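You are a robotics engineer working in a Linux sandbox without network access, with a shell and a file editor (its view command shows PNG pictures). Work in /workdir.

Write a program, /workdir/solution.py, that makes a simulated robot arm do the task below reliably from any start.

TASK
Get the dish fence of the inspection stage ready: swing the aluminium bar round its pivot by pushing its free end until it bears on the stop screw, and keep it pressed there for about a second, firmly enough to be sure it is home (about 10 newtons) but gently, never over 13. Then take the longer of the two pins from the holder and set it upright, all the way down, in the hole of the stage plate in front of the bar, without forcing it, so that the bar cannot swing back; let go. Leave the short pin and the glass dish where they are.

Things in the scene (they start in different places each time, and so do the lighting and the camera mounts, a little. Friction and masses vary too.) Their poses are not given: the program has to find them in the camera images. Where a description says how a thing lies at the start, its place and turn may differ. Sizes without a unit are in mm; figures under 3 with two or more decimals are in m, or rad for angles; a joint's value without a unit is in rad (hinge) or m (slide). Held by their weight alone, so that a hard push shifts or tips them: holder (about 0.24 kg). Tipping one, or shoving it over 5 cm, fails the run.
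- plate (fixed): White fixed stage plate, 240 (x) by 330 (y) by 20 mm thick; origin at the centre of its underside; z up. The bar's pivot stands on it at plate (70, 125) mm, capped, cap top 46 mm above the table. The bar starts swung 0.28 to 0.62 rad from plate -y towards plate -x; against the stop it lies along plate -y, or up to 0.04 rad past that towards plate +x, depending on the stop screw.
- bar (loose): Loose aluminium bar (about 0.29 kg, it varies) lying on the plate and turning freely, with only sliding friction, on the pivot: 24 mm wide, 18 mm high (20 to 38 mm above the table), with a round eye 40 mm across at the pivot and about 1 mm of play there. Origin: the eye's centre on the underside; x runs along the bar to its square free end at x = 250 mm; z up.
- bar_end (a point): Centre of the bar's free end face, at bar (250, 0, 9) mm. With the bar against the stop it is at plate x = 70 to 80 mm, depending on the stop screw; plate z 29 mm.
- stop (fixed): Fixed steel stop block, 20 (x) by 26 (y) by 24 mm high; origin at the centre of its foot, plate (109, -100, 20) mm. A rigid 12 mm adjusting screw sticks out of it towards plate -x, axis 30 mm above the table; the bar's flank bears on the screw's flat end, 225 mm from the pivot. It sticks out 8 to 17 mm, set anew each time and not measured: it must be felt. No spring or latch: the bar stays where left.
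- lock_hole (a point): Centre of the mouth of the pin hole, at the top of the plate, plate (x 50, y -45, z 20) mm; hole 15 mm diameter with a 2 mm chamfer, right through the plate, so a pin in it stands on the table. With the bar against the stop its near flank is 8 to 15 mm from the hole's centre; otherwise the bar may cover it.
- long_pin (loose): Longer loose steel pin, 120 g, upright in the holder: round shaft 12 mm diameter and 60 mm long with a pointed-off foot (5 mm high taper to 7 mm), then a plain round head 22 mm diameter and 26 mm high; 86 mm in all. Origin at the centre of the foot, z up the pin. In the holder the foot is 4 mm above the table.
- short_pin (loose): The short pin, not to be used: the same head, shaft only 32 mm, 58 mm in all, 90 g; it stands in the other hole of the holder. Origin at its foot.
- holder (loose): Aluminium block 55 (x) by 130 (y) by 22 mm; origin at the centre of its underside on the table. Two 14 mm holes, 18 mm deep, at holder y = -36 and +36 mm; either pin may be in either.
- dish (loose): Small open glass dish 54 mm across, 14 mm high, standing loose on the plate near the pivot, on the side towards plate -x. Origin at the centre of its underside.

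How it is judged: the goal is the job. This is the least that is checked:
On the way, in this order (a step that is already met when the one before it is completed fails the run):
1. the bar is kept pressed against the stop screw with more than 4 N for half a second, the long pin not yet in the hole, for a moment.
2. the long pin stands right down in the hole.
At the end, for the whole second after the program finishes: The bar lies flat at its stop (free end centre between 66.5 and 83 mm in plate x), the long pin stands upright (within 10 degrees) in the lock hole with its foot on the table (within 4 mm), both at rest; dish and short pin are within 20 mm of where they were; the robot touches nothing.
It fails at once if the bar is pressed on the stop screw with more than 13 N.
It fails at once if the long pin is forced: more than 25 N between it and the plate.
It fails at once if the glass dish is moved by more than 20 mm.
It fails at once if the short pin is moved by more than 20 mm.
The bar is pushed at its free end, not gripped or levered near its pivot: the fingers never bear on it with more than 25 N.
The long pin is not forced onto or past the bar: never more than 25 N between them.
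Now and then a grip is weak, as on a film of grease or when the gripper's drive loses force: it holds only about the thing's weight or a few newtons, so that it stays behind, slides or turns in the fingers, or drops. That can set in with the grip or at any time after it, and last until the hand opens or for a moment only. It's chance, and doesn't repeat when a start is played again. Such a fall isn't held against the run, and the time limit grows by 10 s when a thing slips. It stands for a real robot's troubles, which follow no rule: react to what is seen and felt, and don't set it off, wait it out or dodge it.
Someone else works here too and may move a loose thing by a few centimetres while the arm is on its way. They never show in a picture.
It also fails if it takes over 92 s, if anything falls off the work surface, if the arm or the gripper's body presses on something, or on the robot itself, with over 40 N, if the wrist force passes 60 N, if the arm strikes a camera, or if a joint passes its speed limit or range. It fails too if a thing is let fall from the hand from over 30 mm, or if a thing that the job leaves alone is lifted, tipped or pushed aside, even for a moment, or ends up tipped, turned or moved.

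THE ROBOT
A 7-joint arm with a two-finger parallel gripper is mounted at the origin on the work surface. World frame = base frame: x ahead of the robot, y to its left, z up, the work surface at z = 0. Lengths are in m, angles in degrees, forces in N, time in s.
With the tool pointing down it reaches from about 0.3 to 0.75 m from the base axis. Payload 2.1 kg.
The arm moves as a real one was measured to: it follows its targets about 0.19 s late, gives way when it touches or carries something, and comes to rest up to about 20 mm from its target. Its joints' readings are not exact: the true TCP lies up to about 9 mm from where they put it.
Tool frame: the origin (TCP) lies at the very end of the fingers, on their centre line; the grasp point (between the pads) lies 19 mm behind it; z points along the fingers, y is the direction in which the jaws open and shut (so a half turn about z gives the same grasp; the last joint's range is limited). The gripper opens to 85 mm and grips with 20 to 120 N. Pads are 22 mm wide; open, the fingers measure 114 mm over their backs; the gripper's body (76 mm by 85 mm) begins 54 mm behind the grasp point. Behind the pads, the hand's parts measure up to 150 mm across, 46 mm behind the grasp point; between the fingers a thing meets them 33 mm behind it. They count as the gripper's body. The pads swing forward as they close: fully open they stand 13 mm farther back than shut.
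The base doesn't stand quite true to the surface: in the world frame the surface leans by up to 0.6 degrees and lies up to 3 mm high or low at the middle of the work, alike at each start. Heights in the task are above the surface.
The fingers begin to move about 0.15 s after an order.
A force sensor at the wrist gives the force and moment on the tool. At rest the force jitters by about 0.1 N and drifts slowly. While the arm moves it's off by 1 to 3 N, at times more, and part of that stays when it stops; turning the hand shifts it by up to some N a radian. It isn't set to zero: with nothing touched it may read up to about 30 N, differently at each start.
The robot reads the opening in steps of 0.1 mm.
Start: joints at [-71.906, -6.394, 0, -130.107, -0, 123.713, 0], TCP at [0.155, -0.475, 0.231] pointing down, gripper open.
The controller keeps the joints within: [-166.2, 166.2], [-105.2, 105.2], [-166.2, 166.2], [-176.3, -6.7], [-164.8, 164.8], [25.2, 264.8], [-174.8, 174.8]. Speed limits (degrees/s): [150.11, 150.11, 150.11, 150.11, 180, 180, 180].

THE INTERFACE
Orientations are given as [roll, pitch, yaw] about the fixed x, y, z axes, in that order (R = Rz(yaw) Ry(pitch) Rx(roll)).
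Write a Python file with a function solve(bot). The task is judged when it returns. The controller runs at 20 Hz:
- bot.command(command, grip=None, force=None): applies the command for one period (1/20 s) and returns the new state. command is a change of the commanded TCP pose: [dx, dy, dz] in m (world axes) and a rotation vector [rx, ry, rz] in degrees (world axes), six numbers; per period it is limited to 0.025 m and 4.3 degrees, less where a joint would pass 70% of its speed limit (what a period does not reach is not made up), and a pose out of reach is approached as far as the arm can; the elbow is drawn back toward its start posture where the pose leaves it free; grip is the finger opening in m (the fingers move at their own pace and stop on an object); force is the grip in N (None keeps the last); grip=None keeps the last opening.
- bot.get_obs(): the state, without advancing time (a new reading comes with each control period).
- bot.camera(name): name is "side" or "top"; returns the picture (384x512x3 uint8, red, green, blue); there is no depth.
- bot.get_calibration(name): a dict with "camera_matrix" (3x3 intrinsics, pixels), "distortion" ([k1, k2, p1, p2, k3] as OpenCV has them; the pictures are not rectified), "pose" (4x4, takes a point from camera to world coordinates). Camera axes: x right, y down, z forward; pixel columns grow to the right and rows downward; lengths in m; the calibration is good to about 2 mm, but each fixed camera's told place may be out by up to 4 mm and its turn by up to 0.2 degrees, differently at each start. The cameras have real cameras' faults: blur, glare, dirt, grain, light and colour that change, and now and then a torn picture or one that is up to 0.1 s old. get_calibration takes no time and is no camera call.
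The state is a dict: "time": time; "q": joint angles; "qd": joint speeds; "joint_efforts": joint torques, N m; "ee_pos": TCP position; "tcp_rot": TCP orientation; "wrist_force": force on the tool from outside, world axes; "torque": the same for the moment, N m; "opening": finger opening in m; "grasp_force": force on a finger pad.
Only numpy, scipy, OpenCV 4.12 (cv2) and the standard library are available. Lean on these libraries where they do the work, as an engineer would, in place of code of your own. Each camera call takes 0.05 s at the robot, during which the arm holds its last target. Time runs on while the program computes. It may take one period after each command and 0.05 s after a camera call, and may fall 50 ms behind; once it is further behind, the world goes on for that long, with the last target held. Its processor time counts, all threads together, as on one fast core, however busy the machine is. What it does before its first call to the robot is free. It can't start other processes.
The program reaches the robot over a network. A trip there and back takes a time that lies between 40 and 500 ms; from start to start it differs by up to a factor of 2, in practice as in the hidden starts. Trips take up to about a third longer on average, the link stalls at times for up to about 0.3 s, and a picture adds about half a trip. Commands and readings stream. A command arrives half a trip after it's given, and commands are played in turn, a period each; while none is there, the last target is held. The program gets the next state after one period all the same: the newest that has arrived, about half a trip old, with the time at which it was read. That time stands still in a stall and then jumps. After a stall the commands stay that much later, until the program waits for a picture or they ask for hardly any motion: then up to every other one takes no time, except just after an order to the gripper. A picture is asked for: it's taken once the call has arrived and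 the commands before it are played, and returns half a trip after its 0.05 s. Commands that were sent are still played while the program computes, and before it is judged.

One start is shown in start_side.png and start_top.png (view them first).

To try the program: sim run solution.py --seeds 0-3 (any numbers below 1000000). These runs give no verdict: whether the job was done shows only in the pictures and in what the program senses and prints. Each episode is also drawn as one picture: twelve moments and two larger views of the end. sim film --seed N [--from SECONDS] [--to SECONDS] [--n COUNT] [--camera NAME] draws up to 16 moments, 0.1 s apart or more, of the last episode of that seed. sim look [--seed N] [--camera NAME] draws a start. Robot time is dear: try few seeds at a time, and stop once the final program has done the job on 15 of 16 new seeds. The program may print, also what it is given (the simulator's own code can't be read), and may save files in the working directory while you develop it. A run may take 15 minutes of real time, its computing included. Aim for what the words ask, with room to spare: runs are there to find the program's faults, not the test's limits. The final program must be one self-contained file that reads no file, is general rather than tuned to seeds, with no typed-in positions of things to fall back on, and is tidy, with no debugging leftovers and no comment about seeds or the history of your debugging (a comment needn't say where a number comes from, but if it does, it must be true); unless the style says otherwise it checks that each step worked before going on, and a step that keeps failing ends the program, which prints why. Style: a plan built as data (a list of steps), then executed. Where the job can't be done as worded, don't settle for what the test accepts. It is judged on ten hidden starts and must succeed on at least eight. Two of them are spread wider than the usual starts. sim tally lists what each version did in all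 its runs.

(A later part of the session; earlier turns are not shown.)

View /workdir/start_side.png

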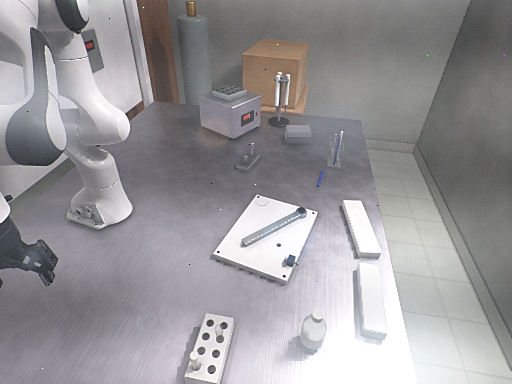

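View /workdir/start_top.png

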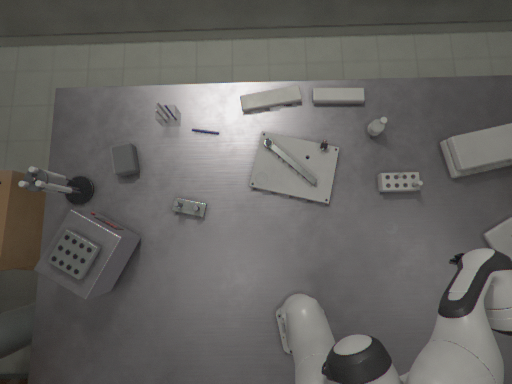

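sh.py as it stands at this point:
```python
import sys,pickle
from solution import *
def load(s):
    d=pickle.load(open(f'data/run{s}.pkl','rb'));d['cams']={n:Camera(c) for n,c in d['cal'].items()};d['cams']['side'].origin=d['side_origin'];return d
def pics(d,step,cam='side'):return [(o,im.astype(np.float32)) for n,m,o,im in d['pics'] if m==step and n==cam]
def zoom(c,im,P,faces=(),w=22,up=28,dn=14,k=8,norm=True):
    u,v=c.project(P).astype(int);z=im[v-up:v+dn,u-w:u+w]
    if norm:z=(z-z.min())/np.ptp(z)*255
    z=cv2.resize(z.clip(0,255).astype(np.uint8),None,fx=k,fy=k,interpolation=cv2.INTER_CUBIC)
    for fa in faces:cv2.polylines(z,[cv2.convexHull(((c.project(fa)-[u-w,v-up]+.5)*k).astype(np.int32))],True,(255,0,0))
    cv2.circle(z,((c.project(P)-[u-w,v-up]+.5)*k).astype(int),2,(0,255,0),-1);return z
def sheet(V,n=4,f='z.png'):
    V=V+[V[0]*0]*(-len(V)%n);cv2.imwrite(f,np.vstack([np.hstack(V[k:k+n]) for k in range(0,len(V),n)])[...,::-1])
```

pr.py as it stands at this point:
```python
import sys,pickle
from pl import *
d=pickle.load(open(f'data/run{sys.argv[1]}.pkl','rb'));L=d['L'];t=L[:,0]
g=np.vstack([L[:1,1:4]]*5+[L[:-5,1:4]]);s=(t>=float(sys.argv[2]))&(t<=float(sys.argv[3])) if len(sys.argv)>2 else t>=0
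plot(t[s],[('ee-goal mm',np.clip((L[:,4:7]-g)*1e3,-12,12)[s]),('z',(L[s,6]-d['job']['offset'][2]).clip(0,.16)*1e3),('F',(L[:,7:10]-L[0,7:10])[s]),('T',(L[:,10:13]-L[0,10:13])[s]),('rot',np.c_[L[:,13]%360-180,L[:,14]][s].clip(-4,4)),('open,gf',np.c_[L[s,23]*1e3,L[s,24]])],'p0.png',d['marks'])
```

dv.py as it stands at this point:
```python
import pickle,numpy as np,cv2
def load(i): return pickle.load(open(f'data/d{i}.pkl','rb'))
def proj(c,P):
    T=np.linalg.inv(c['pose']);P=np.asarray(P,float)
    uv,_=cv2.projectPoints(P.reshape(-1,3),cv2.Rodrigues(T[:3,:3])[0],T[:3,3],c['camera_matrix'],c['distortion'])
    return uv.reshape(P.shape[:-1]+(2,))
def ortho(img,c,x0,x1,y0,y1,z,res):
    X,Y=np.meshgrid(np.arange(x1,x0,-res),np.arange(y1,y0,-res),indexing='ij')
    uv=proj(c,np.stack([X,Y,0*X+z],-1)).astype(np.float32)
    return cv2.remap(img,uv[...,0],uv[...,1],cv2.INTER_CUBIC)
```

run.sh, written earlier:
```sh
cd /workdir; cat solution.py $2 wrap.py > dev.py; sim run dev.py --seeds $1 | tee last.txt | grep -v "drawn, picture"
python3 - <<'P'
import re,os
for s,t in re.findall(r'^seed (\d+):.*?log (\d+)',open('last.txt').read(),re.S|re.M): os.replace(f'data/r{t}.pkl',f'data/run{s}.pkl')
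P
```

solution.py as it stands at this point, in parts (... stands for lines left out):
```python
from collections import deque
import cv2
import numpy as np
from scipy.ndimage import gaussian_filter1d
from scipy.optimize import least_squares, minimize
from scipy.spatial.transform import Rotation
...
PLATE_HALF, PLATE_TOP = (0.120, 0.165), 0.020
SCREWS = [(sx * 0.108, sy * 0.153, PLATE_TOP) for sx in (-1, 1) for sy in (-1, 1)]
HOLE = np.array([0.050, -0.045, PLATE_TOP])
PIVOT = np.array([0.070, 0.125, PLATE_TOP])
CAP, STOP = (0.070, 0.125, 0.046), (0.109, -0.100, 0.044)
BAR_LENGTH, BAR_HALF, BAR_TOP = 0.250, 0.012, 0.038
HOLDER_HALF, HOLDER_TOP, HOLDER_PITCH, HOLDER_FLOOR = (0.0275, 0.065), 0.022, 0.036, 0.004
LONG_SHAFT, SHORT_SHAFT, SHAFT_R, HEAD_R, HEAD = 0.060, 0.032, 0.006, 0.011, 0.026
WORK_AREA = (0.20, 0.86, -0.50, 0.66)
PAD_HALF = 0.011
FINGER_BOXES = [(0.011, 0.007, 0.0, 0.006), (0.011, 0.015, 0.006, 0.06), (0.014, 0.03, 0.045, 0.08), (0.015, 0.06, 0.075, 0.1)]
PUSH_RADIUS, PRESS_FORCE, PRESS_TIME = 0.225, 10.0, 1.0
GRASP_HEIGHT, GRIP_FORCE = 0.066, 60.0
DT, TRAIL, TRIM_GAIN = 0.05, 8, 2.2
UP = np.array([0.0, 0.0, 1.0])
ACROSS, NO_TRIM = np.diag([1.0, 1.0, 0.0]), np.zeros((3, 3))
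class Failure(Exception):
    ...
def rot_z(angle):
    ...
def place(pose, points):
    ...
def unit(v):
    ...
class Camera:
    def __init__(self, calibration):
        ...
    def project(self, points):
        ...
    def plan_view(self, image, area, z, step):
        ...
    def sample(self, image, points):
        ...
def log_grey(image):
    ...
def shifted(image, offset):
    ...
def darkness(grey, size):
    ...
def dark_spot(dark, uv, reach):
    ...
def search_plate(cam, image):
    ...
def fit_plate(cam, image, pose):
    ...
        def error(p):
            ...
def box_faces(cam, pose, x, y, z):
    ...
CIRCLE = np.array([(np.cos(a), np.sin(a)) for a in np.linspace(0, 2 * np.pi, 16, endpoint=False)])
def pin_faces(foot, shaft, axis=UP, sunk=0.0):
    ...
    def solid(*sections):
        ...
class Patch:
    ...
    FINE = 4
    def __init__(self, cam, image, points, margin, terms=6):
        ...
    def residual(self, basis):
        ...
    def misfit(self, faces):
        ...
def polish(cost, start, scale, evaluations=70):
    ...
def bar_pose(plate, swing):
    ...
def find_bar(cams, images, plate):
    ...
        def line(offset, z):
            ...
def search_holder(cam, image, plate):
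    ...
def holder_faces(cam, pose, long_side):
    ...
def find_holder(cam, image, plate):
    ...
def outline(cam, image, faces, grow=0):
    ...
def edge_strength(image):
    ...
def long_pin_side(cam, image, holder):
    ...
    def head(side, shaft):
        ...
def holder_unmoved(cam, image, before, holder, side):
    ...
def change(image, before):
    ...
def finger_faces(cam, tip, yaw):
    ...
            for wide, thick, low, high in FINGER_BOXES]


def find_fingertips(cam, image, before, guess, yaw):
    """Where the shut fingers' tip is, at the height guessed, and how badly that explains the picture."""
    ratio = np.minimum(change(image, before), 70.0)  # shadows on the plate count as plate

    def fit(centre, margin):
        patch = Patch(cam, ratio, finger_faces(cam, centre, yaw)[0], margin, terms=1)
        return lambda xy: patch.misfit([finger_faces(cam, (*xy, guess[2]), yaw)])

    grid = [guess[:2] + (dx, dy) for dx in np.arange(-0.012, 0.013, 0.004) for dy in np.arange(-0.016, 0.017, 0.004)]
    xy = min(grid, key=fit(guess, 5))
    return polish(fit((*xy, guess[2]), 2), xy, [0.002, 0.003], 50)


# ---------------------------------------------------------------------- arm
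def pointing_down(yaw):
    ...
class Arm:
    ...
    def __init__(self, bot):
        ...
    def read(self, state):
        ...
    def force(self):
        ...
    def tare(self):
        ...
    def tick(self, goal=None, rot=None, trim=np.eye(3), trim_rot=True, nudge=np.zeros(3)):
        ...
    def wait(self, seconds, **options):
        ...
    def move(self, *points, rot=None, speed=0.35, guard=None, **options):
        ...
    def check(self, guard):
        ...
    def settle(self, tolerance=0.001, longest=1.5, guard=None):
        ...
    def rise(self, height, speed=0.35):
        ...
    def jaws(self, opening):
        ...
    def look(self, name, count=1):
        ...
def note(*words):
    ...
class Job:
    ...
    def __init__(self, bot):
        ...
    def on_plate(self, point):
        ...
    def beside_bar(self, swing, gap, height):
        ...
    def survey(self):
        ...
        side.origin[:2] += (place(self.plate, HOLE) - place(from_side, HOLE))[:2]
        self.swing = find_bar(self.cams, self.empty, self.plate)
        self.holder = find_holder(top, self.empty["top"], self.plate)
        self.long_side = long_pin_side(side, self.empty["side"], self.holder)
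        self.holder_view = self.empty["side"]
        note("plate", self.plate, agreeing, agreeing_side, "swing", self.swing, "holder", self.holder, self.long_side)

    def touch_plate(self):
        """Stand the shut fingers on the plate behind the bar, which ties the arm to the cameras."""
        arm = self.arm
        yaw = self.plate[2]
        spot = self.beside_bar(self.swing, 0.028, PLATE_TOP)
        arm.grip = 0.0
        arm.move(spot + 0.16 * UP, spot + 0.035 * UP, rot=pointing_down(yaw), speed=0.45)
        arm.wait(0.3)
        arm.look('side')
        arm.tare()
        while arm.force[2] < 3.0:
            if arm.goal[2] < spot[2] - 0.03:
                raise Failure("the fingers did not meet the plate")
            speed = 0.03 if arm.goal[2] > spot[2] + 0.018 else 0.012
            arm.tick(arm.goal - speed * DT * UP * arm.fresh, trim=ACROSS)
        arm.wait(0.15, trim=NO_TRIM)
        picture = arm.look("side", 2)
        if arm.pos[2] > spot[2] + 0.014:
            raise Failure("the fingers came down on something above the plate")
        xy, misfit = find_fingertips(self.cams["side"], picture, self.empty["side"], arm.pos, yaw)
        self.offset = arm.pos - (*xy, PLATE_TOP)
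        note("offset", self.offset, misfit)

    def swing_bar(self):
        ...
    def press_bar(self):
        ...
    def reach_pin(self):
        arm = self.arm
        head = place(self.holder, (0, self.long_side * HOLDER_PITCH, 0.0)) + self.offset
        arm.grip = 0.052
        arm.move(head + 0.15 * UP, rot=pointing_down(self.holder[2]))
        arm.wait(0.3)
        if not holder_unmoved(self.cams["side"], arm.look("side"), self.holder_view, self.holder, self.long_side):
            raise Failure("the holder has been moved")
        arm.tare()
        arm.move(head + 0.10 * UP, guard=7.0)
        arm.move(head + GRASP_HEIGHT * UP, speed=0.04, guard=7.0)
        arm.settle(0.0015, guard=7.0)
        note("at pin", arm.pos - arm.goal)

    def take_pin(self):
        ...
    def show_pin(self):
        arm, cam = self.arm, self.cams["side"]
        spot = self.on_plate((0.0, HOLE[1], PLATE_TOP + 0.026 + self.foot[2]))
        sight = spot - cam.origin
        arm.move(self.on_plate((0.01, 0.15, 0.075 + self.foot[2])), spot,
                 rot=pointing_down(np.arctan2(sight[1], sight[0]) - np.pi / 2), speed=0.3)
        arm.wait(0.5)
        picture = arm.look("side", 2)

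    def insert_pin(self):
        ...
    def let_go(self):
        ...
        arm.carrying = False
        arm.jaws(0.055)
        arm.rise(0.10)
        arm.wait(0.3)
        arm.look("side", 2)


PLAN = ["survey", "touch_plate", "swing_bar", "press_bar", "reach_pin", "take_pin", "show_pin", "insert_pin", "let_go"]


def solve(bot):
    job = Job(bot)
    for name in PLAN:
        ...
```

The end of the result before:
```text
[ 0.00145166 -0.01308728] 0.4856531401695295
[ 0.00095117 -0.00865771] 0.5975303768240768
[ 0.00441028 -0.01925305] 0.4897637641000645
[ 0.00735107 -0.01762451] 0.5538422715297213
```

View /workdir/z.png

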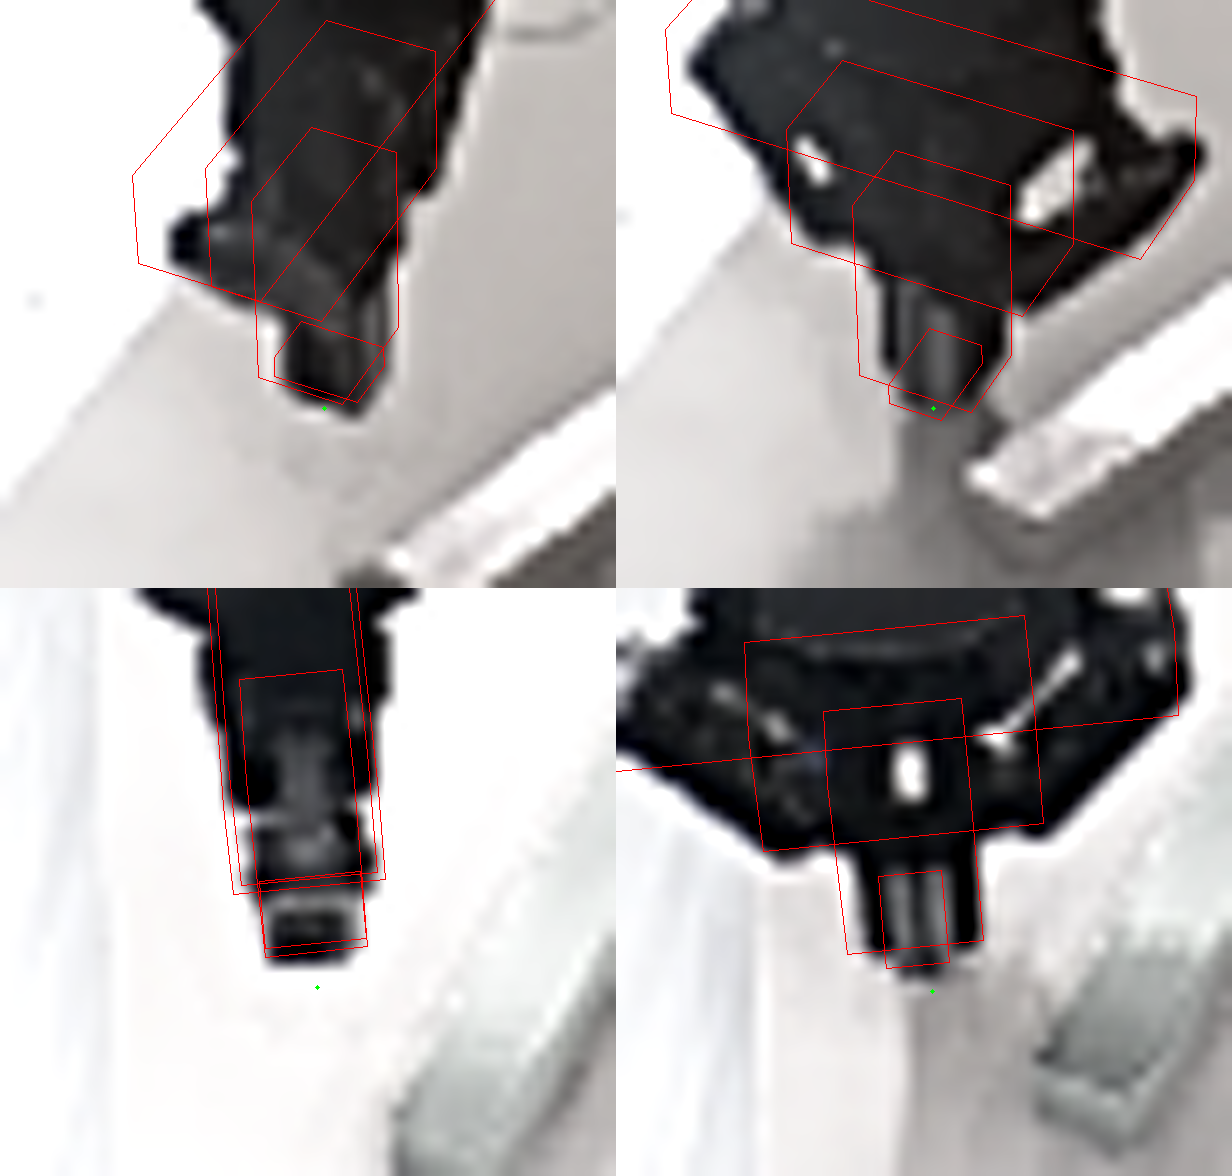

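```bash
cd /workdir; cat > t3.py <<'E'
from sh import *
import glob,solution as S
D=[]
for s,f in enumerate(sorted(glob.glob('data/e1*'))[::-1]):
    L,m,P,p,cal=pickle.load(open(f,'rb'));d=load(s);im,i=P['hover']
    D.append((s,d['cams']['side'],im['side'].astype(np.float32),pics(d,'survey')[0][1],L[i-1,4:7]-[0,0,.0045],p[2]))
for s in range(4):
    d=load(s);o,im=pics(d,'touch_plate')[-1]
    D.append((s,d['cams']['side'],im,pics(d,'survey')[0][1],np.r_[o['ee_pos'][:2],.02],d['job']['plate'][2]+np.pi/2))
pickle.dump(D,open('data/tips.pkl','wb'))
def setb(x):S.FINGER_BOXES[:]=[(x[0],x[1],0,.02),(x[0],x[2],x[3],.06),(x[4],x[5],x[6],.08),(x[4],x[7],x[8],.1)]
x=np.array([.0095,.006,.0135,.006,.013,.029,.045,.06,.075])
setb(x);XY=[find_fingertips(c,im,b,g,y)[0] for s,c,im,b,g,y in D]
for it in range(4):
    Ps=[Patch(c,np.minimum(change(im,b),70),finger_faces(c,[*xy,g[2]],y)[0],5,1) for (s,c,im,b,g,y),xy in zip(D,XY)]
    def cost(x):
        setb(x);return sum(P.misfit([finger_faces(P.cam,[*xy,d[4][2]],d[5])]) for P,xy,d in zip(Ps,XY,D))
    x,f=polish(cost,x,[.0015]*9,250);setb(x)
    XY=[polish(lambda q:P.misfit([finger_faces(P.cam,[*q,d[4][2]],d[5])]),xy,[.002,.003])[0] for P,xy,d in zip(Ps,XY,D)]
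    print((x*1e3).round(1),f)
V=[]
for (s,c,im,b,g,y),q in zip(D,XY):
    xy,mf=find_fingertips(c,im,b,g,y);print(s,((g[:2]-xy)*1e3).round(1),((g[:2]-q)*1e3).round(1),round(mf,2));V.append(zoom(c,im,g,finger_faces(c,[*xy,g[2]],y),k=12))
sheet(V,3)
E
python3 t3.py
```

View /workdir/z.png

```text
[ 8.2  8.8 12.   8.6 12.9 29.3 44.3 56.7 76.7] 2.129257565625371
[ 7.6  8.6 12.2  7.8 12.2 30.8 44.9 58.  76.4] 1.9564314924844612
[ 7.6  8.5 12.2  8.6 12.2 30.8 45.4 57.8 76. ] 1.8825298105514119
[ 7.6  8.5 12.2  8.6 12.2 30.8 45.4 57.8 76.1] 1.8786127225224403
0 [ -0.7 -10.2] [ -0.6 -11.4] 0.39
1 [  3.3 -15.4] [  4.  -15.7] 0.44
0 [-2.2 -7.7] [-2.  -9.3] 0.45
1 [  4.  -13.8] [  4.2 -14.6] 0.49
2 [-4.2 -4.9] [-4.7 -6. ] 0.39
3 [-1.5 -2. ] [-0.9 -4.7] 0.63
```

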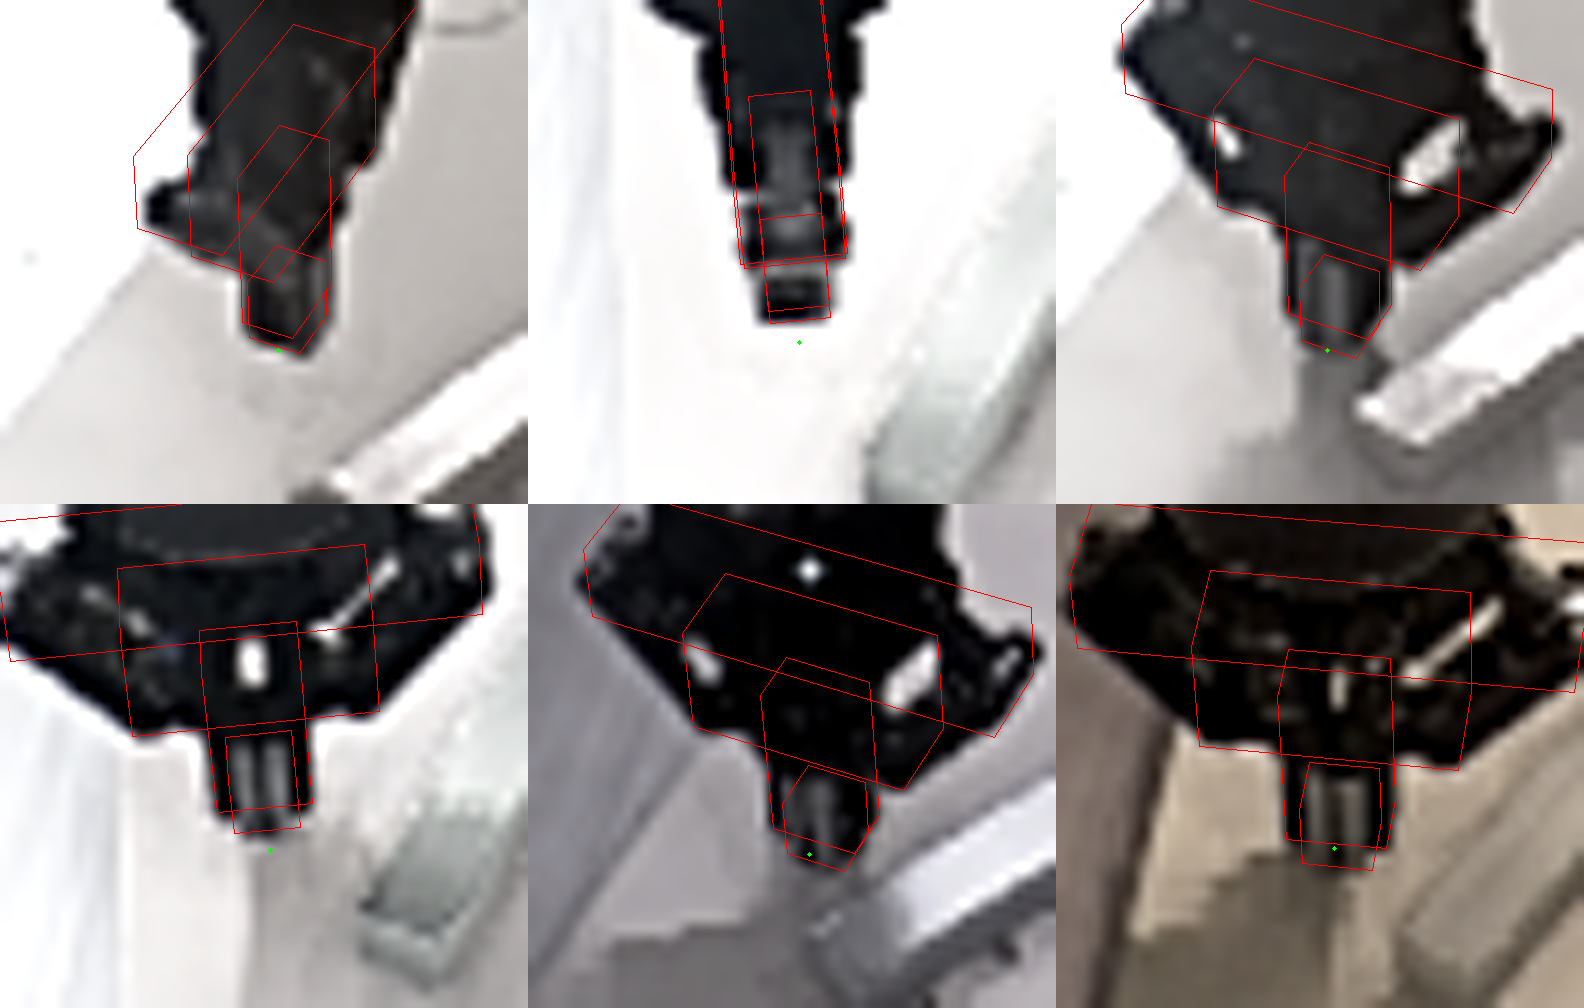

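```bash
cd /workdir; python3 - <<'E'
import re
s=open('solution.py').read()
s=re.sub(r"FINGER_BOXES = .*","FINGER_BOXES = [(0.0076, 0.0085, 0.0, 0.02), (0.0076, 0.0122, 0.0086, 0.06),\n                (0.0122, 0.031, 0.0454, 0.08), (0.0122, 0.058, 0.076, 0.1)]",s)
s=s.replace("def fit(centre, margin):\n        patch = Patch(cam, ratio, finger_faces(cam, centre, yaw)[0], margin, terms=1)","def fit(centre, margin):\n        patch = Patch(cam, ratio, finger_faces(cam, centre, yaw)[0], margin, terms=1)").replace("fit((*xy, guess[2]), 2)","fit((*xy, guess[2]), 4)")
s=s.replace("        arm.look('side')\n        arm.tare()","        picture = arm.look(\"side\", 2)\n        seen_at = arm.pos\n        arm.tare()")
s=s.replace('''        picture = arm.look("side", 2)
        if arm.pos[2] > spot''','''        if arm.pos[2] > spot''')
s=s.replace('''        xy, misfit = find_fingertips(self.cams["side"], picture, self.empty["side"], arm.pos, yaw)
        self.offset = arm.pos - (*xy, PLATE_TOP)
''','''        guess = seen_at - (arm.pos[2] - PLATE_TOP) * UP
        xy, misfit = find_fingertips(self.cams["side"], picture, self.empty["side"], guess, yaw)
        self.offset = seen_at - (*xy, guess[2])
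''').replace("np.arange(-0.016, 0.017, 0.004)","np.arange(-0.02, 0.021, 0.004)").replace("arm.wait(0.3)\n        picture","arm.wait(0.5)\n        picture")
open('solution.py','w').write(s)
E
bash run.sh 0-3; python3 pr.py 0
```

View /workdir/p0.png

```text
seed 0: ran (38.68 s, 0.7 s of it while the program computed)
  peaks (forces smoothed over 0.04 s; joint_speed as a share of its limit): {'wrist_N': 11.72, 'joint_speed': 0.28}
  printed:
      0.0 s  survey
    plate [ 0.5587  0.0624 -0.2721] 5 5 swing 0.332 holder [ 0.4558  0.366  -0.3156] 1
      1.1 s  touch_plate
    offset [ 0.0007 -0.0112  0.0043] 0.231
      7.5 s  swing_bar
     10.2 s  press_bar
    pressed 9.9146 0.0472 0.0306
     15.2 s  reach_pin
    holder match 0.9962 0.9962 10 10
    at pin [ 0.0011  0.0014 -0.0011]
     21.2 s  take_pin
    grasp 0.02 [ 0.4989 -0.0068 -0.2036] [0.0015 0.0023 0.0011]
     23.7 s  show_pin
     26.8 s  insert_pin
    down [-0.0006  0.0003 -0.0184] [-2.4553 -0.1799  6.6706]
     33.3 s  let_go
    release [0.0369 0.0743 3.672 ] [179.985   -0.4132   8.3583]
    log 31731517
seed 1: ran (39.53 s, 0.83 s of it while the program computed)
  peaks (forces smoothed over 0.04 s; joint_speed as a share of its limit): {'wrist_N': 11.12, 'joint_speed': 0.35}
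  printed:
      0.0 s  survey
    plate [ 0.5384 -0.0351  0.2529] 5 5 swing 0.512 holder [ 0.4685  0.2924 -0.3498] 1
      1.1 s  touch_plate
    offset [ 0.0058 -0.0165  0.0047] 0.2736
      7.4 s  swing_bar
     10.9 s  press_bar
    pressed 9.9441 0.0491 0.0285
     16.2 s  reach_pin
    holder match 0.9963 0.9963 10 10
    at pin [ 0.002   0.0001 -0.0016]
     22.2 s  take_pin
    grasp 0.02 [ 0.5668  0.0671 -0.1813] [0.0015 0.0014 0.0007]
     24.7 s  show_pin
     27.7 s  insert_pin
    down [ 0.0008 -0.0007 -0.0182] [-0.6537 -0.5407  6.3904]
     34.3 s  let_go
    release [-0.786  -0.0819  3.0718] [179.9561  -0.3608   7.8271]
    log 30221616
seed 2: ran (10.96 s, 0.69 s of it while the program computed)
  peaks (forces smoothed over 0.04 s; joint_speed as a share of its limit): {'wrist_N': 10.37, 'joint_speed': 0.29}
  printed:
      0.0 s  survey
    plate [ 0.5188 -0.0245 -0.2281] 5 5 swing 0.468 holder [0.5333 0.4318 0.0064] -1
      1.3 s  touch_plate
    offset [-0.0015 -0.0085  0.0044] 0.3216
      7.5 s  swing_bar
    failed: the hand met something on its way
    log 31191795
seed 3: ran (33.04 s, 0.81 s of it while the program computed)
  peaks (forces smoothed over 0.04 s; joint_speed as a share of its limit): {'wrist_N': 12.41, 'joint_speed': 0.26}
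  printed:
      0.0 s  survey
    plate [ 0.5581 -0.0886  0.0467] 5 5 swing 0.472 holder [ 0.5507  0.3003 -0.1466] -1
      0.9 s  touch_plate
    offset [ 0.0005 -0.0061  0.005 ] 0.302
      7.1 s  swing_bar
     10.3 s  press_bar
    pressed 9.9041 0.0472 0.0289
     15.3 s  reach_pin
    holder match 0.9841 0.9841 10 10
    at pin [ 0.001   0.0006 -0.0011]
     21.2 s  take_pin
    grasp 0.02 [ 0.2798 -0.2784  0.0859] [-0.0002  0.0008  0.0009]
     23.7 s  show_pin
     26.6 s  insert_pin
    down [-0.0007  0.0023  0.0189] [0.0765 0.404  6.2276]
    failed: the pin did not go into the hole
    log 32521626
4 run
```

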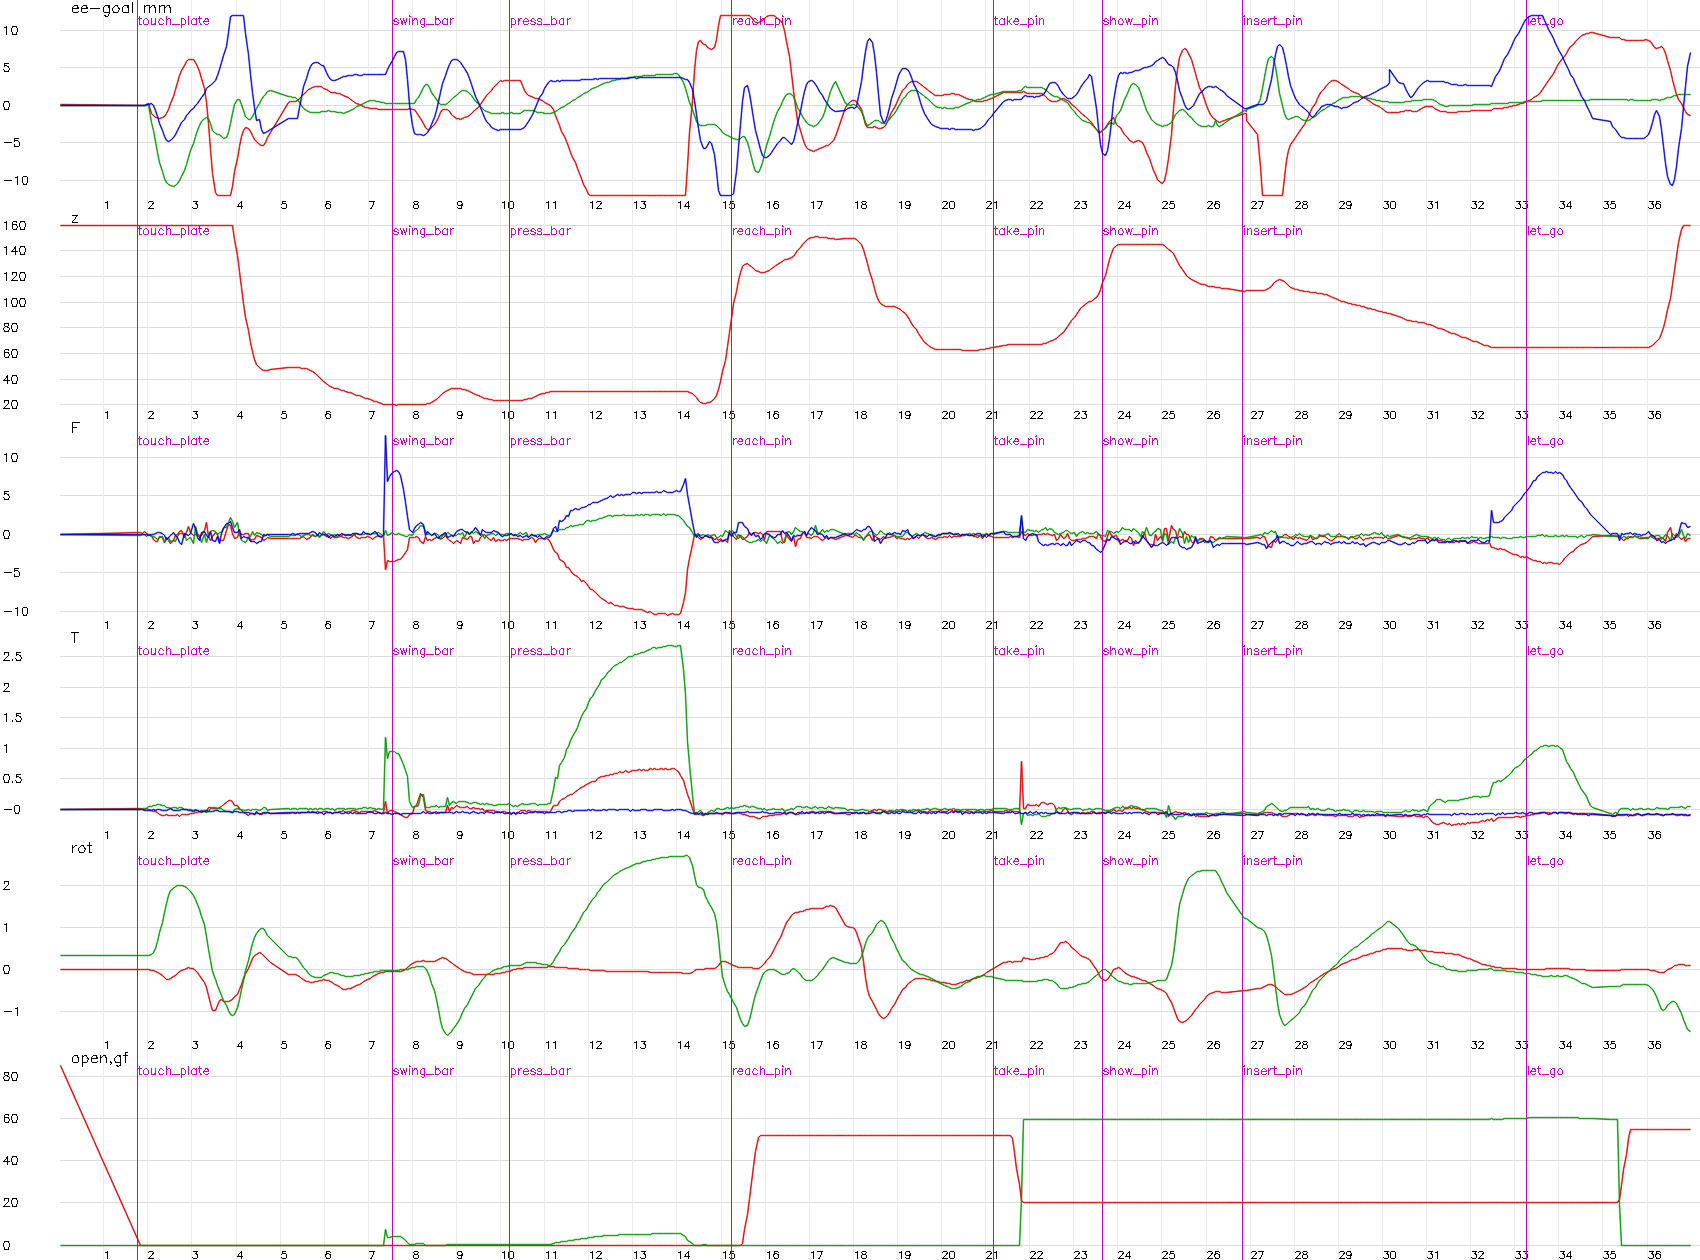

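```bash
cd /workdir; python3 pr.py 2 5 11; python3 -c "
from sh import *
V=[]
for s in (0,1,3):
    d=load(s);c=d['cams']['side'];off=d['job']['offset'];b=pics(d,'survey')[0][1]
    for o,im in pics(d,'take_pin')[-1:]+pics(d,'show_pin')[-1:]+pics(d,'insert_pin')[-1:]+pics(d,'let_go')[:1]:
        R=Rotation.from_euler('xyz',o['tcp_rot'],degrees=True);foot=o['ee_pos']-off+R.apply(d['job']['foot'])
        V.append(zoom(c,im,foot,pin_faces(foot,.06,-R.apply(UP))[:1],up=32,dn=10,k=8))
        if len(V)%5==2:V.append(zoom(c,change(im,b),foot,up=32,dn=10,k=8))
    V.append(zoom(c,(pics(d,'let_go') or pics(d,'insert_pin'))[-1][1],place(d['job']['plate'],HOLE),up=32,dn=10))
sheet(V,5)"
```

View /workdir/z.png

View /workdir/p0.png

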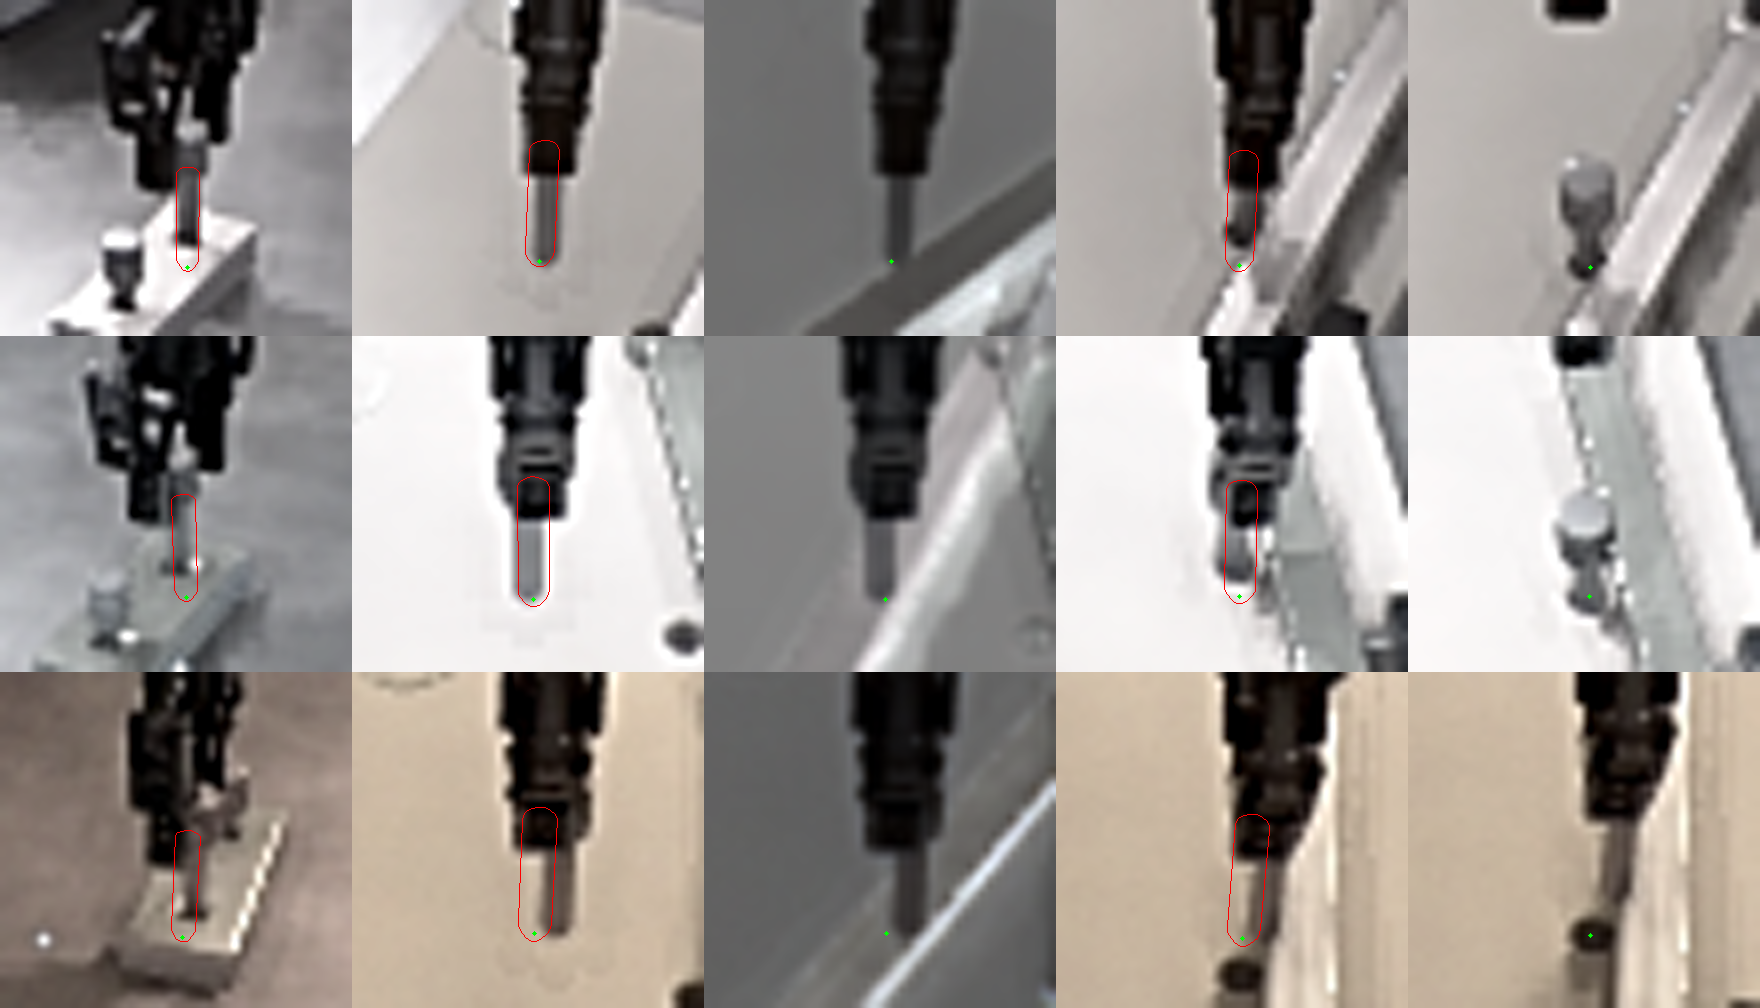

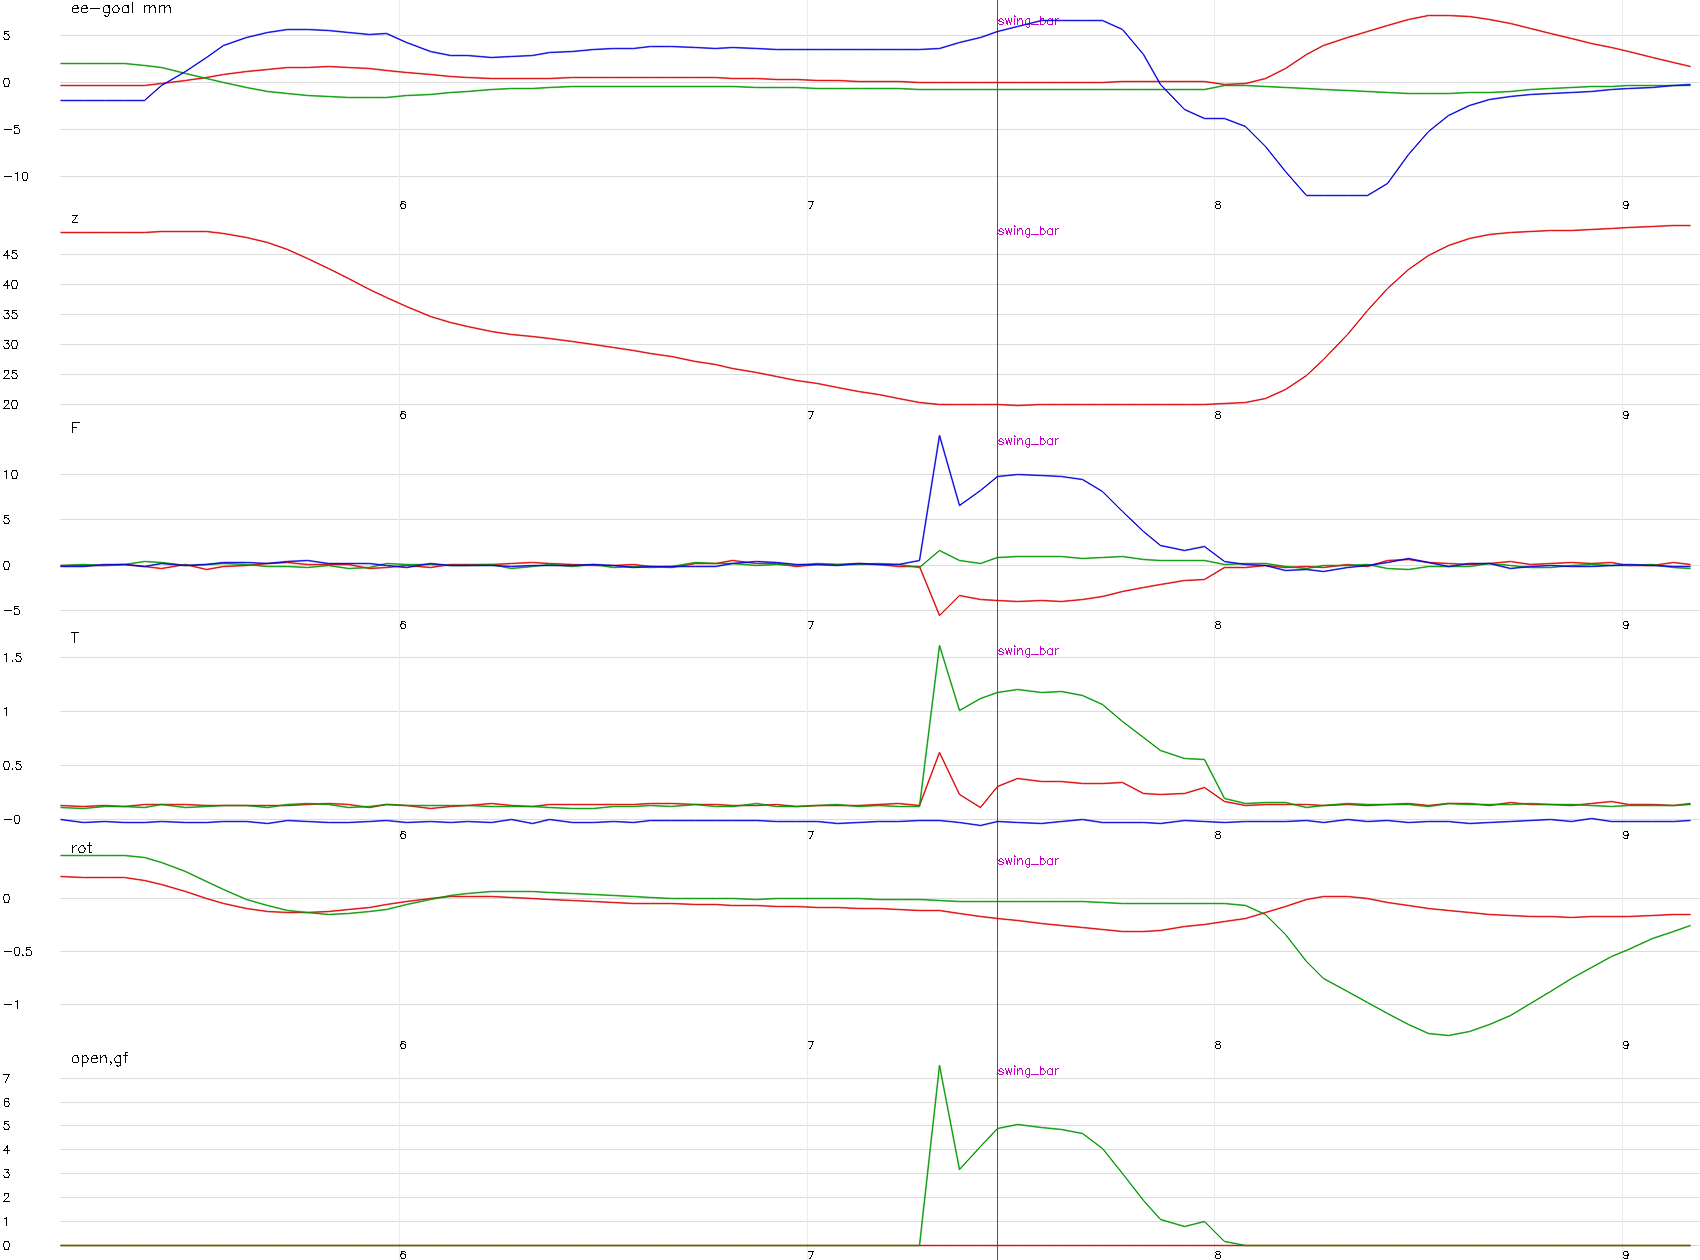

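```bash
cd /workdir; cat > t4.py <<'E'
from sh import *
from dv import load as l0
far=[0,1,5,7,9,10,15]
def outline_shift(cam,image,faces,reach=2.5):
    pts,nor=[],[]
    for f in faces:
        h=cv2.convexHull(cam.project(f).astype(np.float32))[:,0]
        for a,b in zip(h,np.roll(h,-1,0)):
            n=int(np.linalg.norm(b-a)*2)
            for t in (np.arange(n)+.5)/max(n,1): pts.append(a+t*(b-a));nor.append(unit(b-a)[::-1]*[1,-1])
    pts,nor=np.array(pts),np.array(nor)
    g=cv2.GaussianBlur(np.sqrt(image.mean(2)),(0,0),.5)
    sh=np.array([(u,v) for u in np.arange(-reach,reach+.01,.125) for v in np.arange(-reach,reach+.01,.25)])
    def at(k):
        p=(pts+k*nor+sh[:,None]).astype(np.float32);return cv2.remap(g,p[...,0],p[...,1],cv2.INTER_CUBIC)
    sc=np.sqrt(abs(at(.6)-at(-.6))).mean(1)
    return sh[sc.argmax()]
V=[]
for i in range(16):
    d=l0(i);cams={n:Camera(d['cal'][n]) for n in('top','side')};ims={n:np.median(d[n][:3],0).astype(np.float32) for n in cams}
    p,n=fit_plate(cams['top'],ims['top'],search_plate(cams['top'],ims['top']));ps,ns=fit_plate(cams['side'],ims['side'],p)
    c=cams['side'];c.origin[:2]+=(place(p,HOLE)-place(ps,HOLE))[:2]
    h=find_holder(cams['top'],ims['top'],p);s=long_pin_side(c,ims['side'],h)
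    F=holder_faces(c,h,s);sh=outline_shift(c,ims['side'],F)
    pf=pin_faces(place(h,(0,s*.036,.004)),.06,sunk=.018)
    print(i,s==(1 if i in far else -1),sh,outline_shift(c,ims['side'],pf),outline_shift(cams['top'],ims['top'],holder_faces(cams['top'],h,s)))
    c.K[:2,2]+=sh
    V.append(zoom(c,ims['side'],[*h[:2],.035],F,up=22,dn=18,w=20,k=9))
sheet(V)
E
python3 t4.py
```

View /workdir/z.png

```text
0 True [0.5 0. ] [0.625 0.   ] [-0.25 -0.75]
1 True [-0.5  0. ] [0.   0.25] [-0.875  0.75 ]
2 True [0.   0.25] [0.125 0.25 ] [-0.375 -1.   ]
3 True [1.375 0.5  ] [1.5  0.75] [-0.375 -0.75 ]
4 True [ 0.5  -0.25] [-0.125  1.25 ] [-0.375 -0.75 ]
5 True [ 0.125 -0.25 ] [-0.375 -0.75 ] [-0.875 -0.5  ]
6 True [ 1.   -0.25] [1.625 0.75 ] [-1.  -0.5]
7 True [1.   0.25] [1. 1.] [-0.25 -0.75]
8 True [ 0.5  -0.25] [ 0.875 -1.   ] [-0.5 -0.5]
9 True [ 0.5  -0.25] [ 1.   -0.25] [-0.75 -1.  ]
10 True [-0.125 -0.5  ] [ 0.  -0.5] [-0.375 -0.5  ]
11 True [ 0.5 -1. ] [ 0.625 -1.   ] [-1.375  0.   ]
12 True [-0.5   1.75] [-0.25 -2.25] [-0.125  0.   ]
13 True [-0.125 -0.25 ] [-0.125  0.   ] [-1.    0.25]
14 True [0.375 1.75 ] [-0.25 -1.  ] [-0.375 -0.5  ]
15 True [0.875 2.25 ] [0.75 1.75] [ 0.   -0.25]
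```

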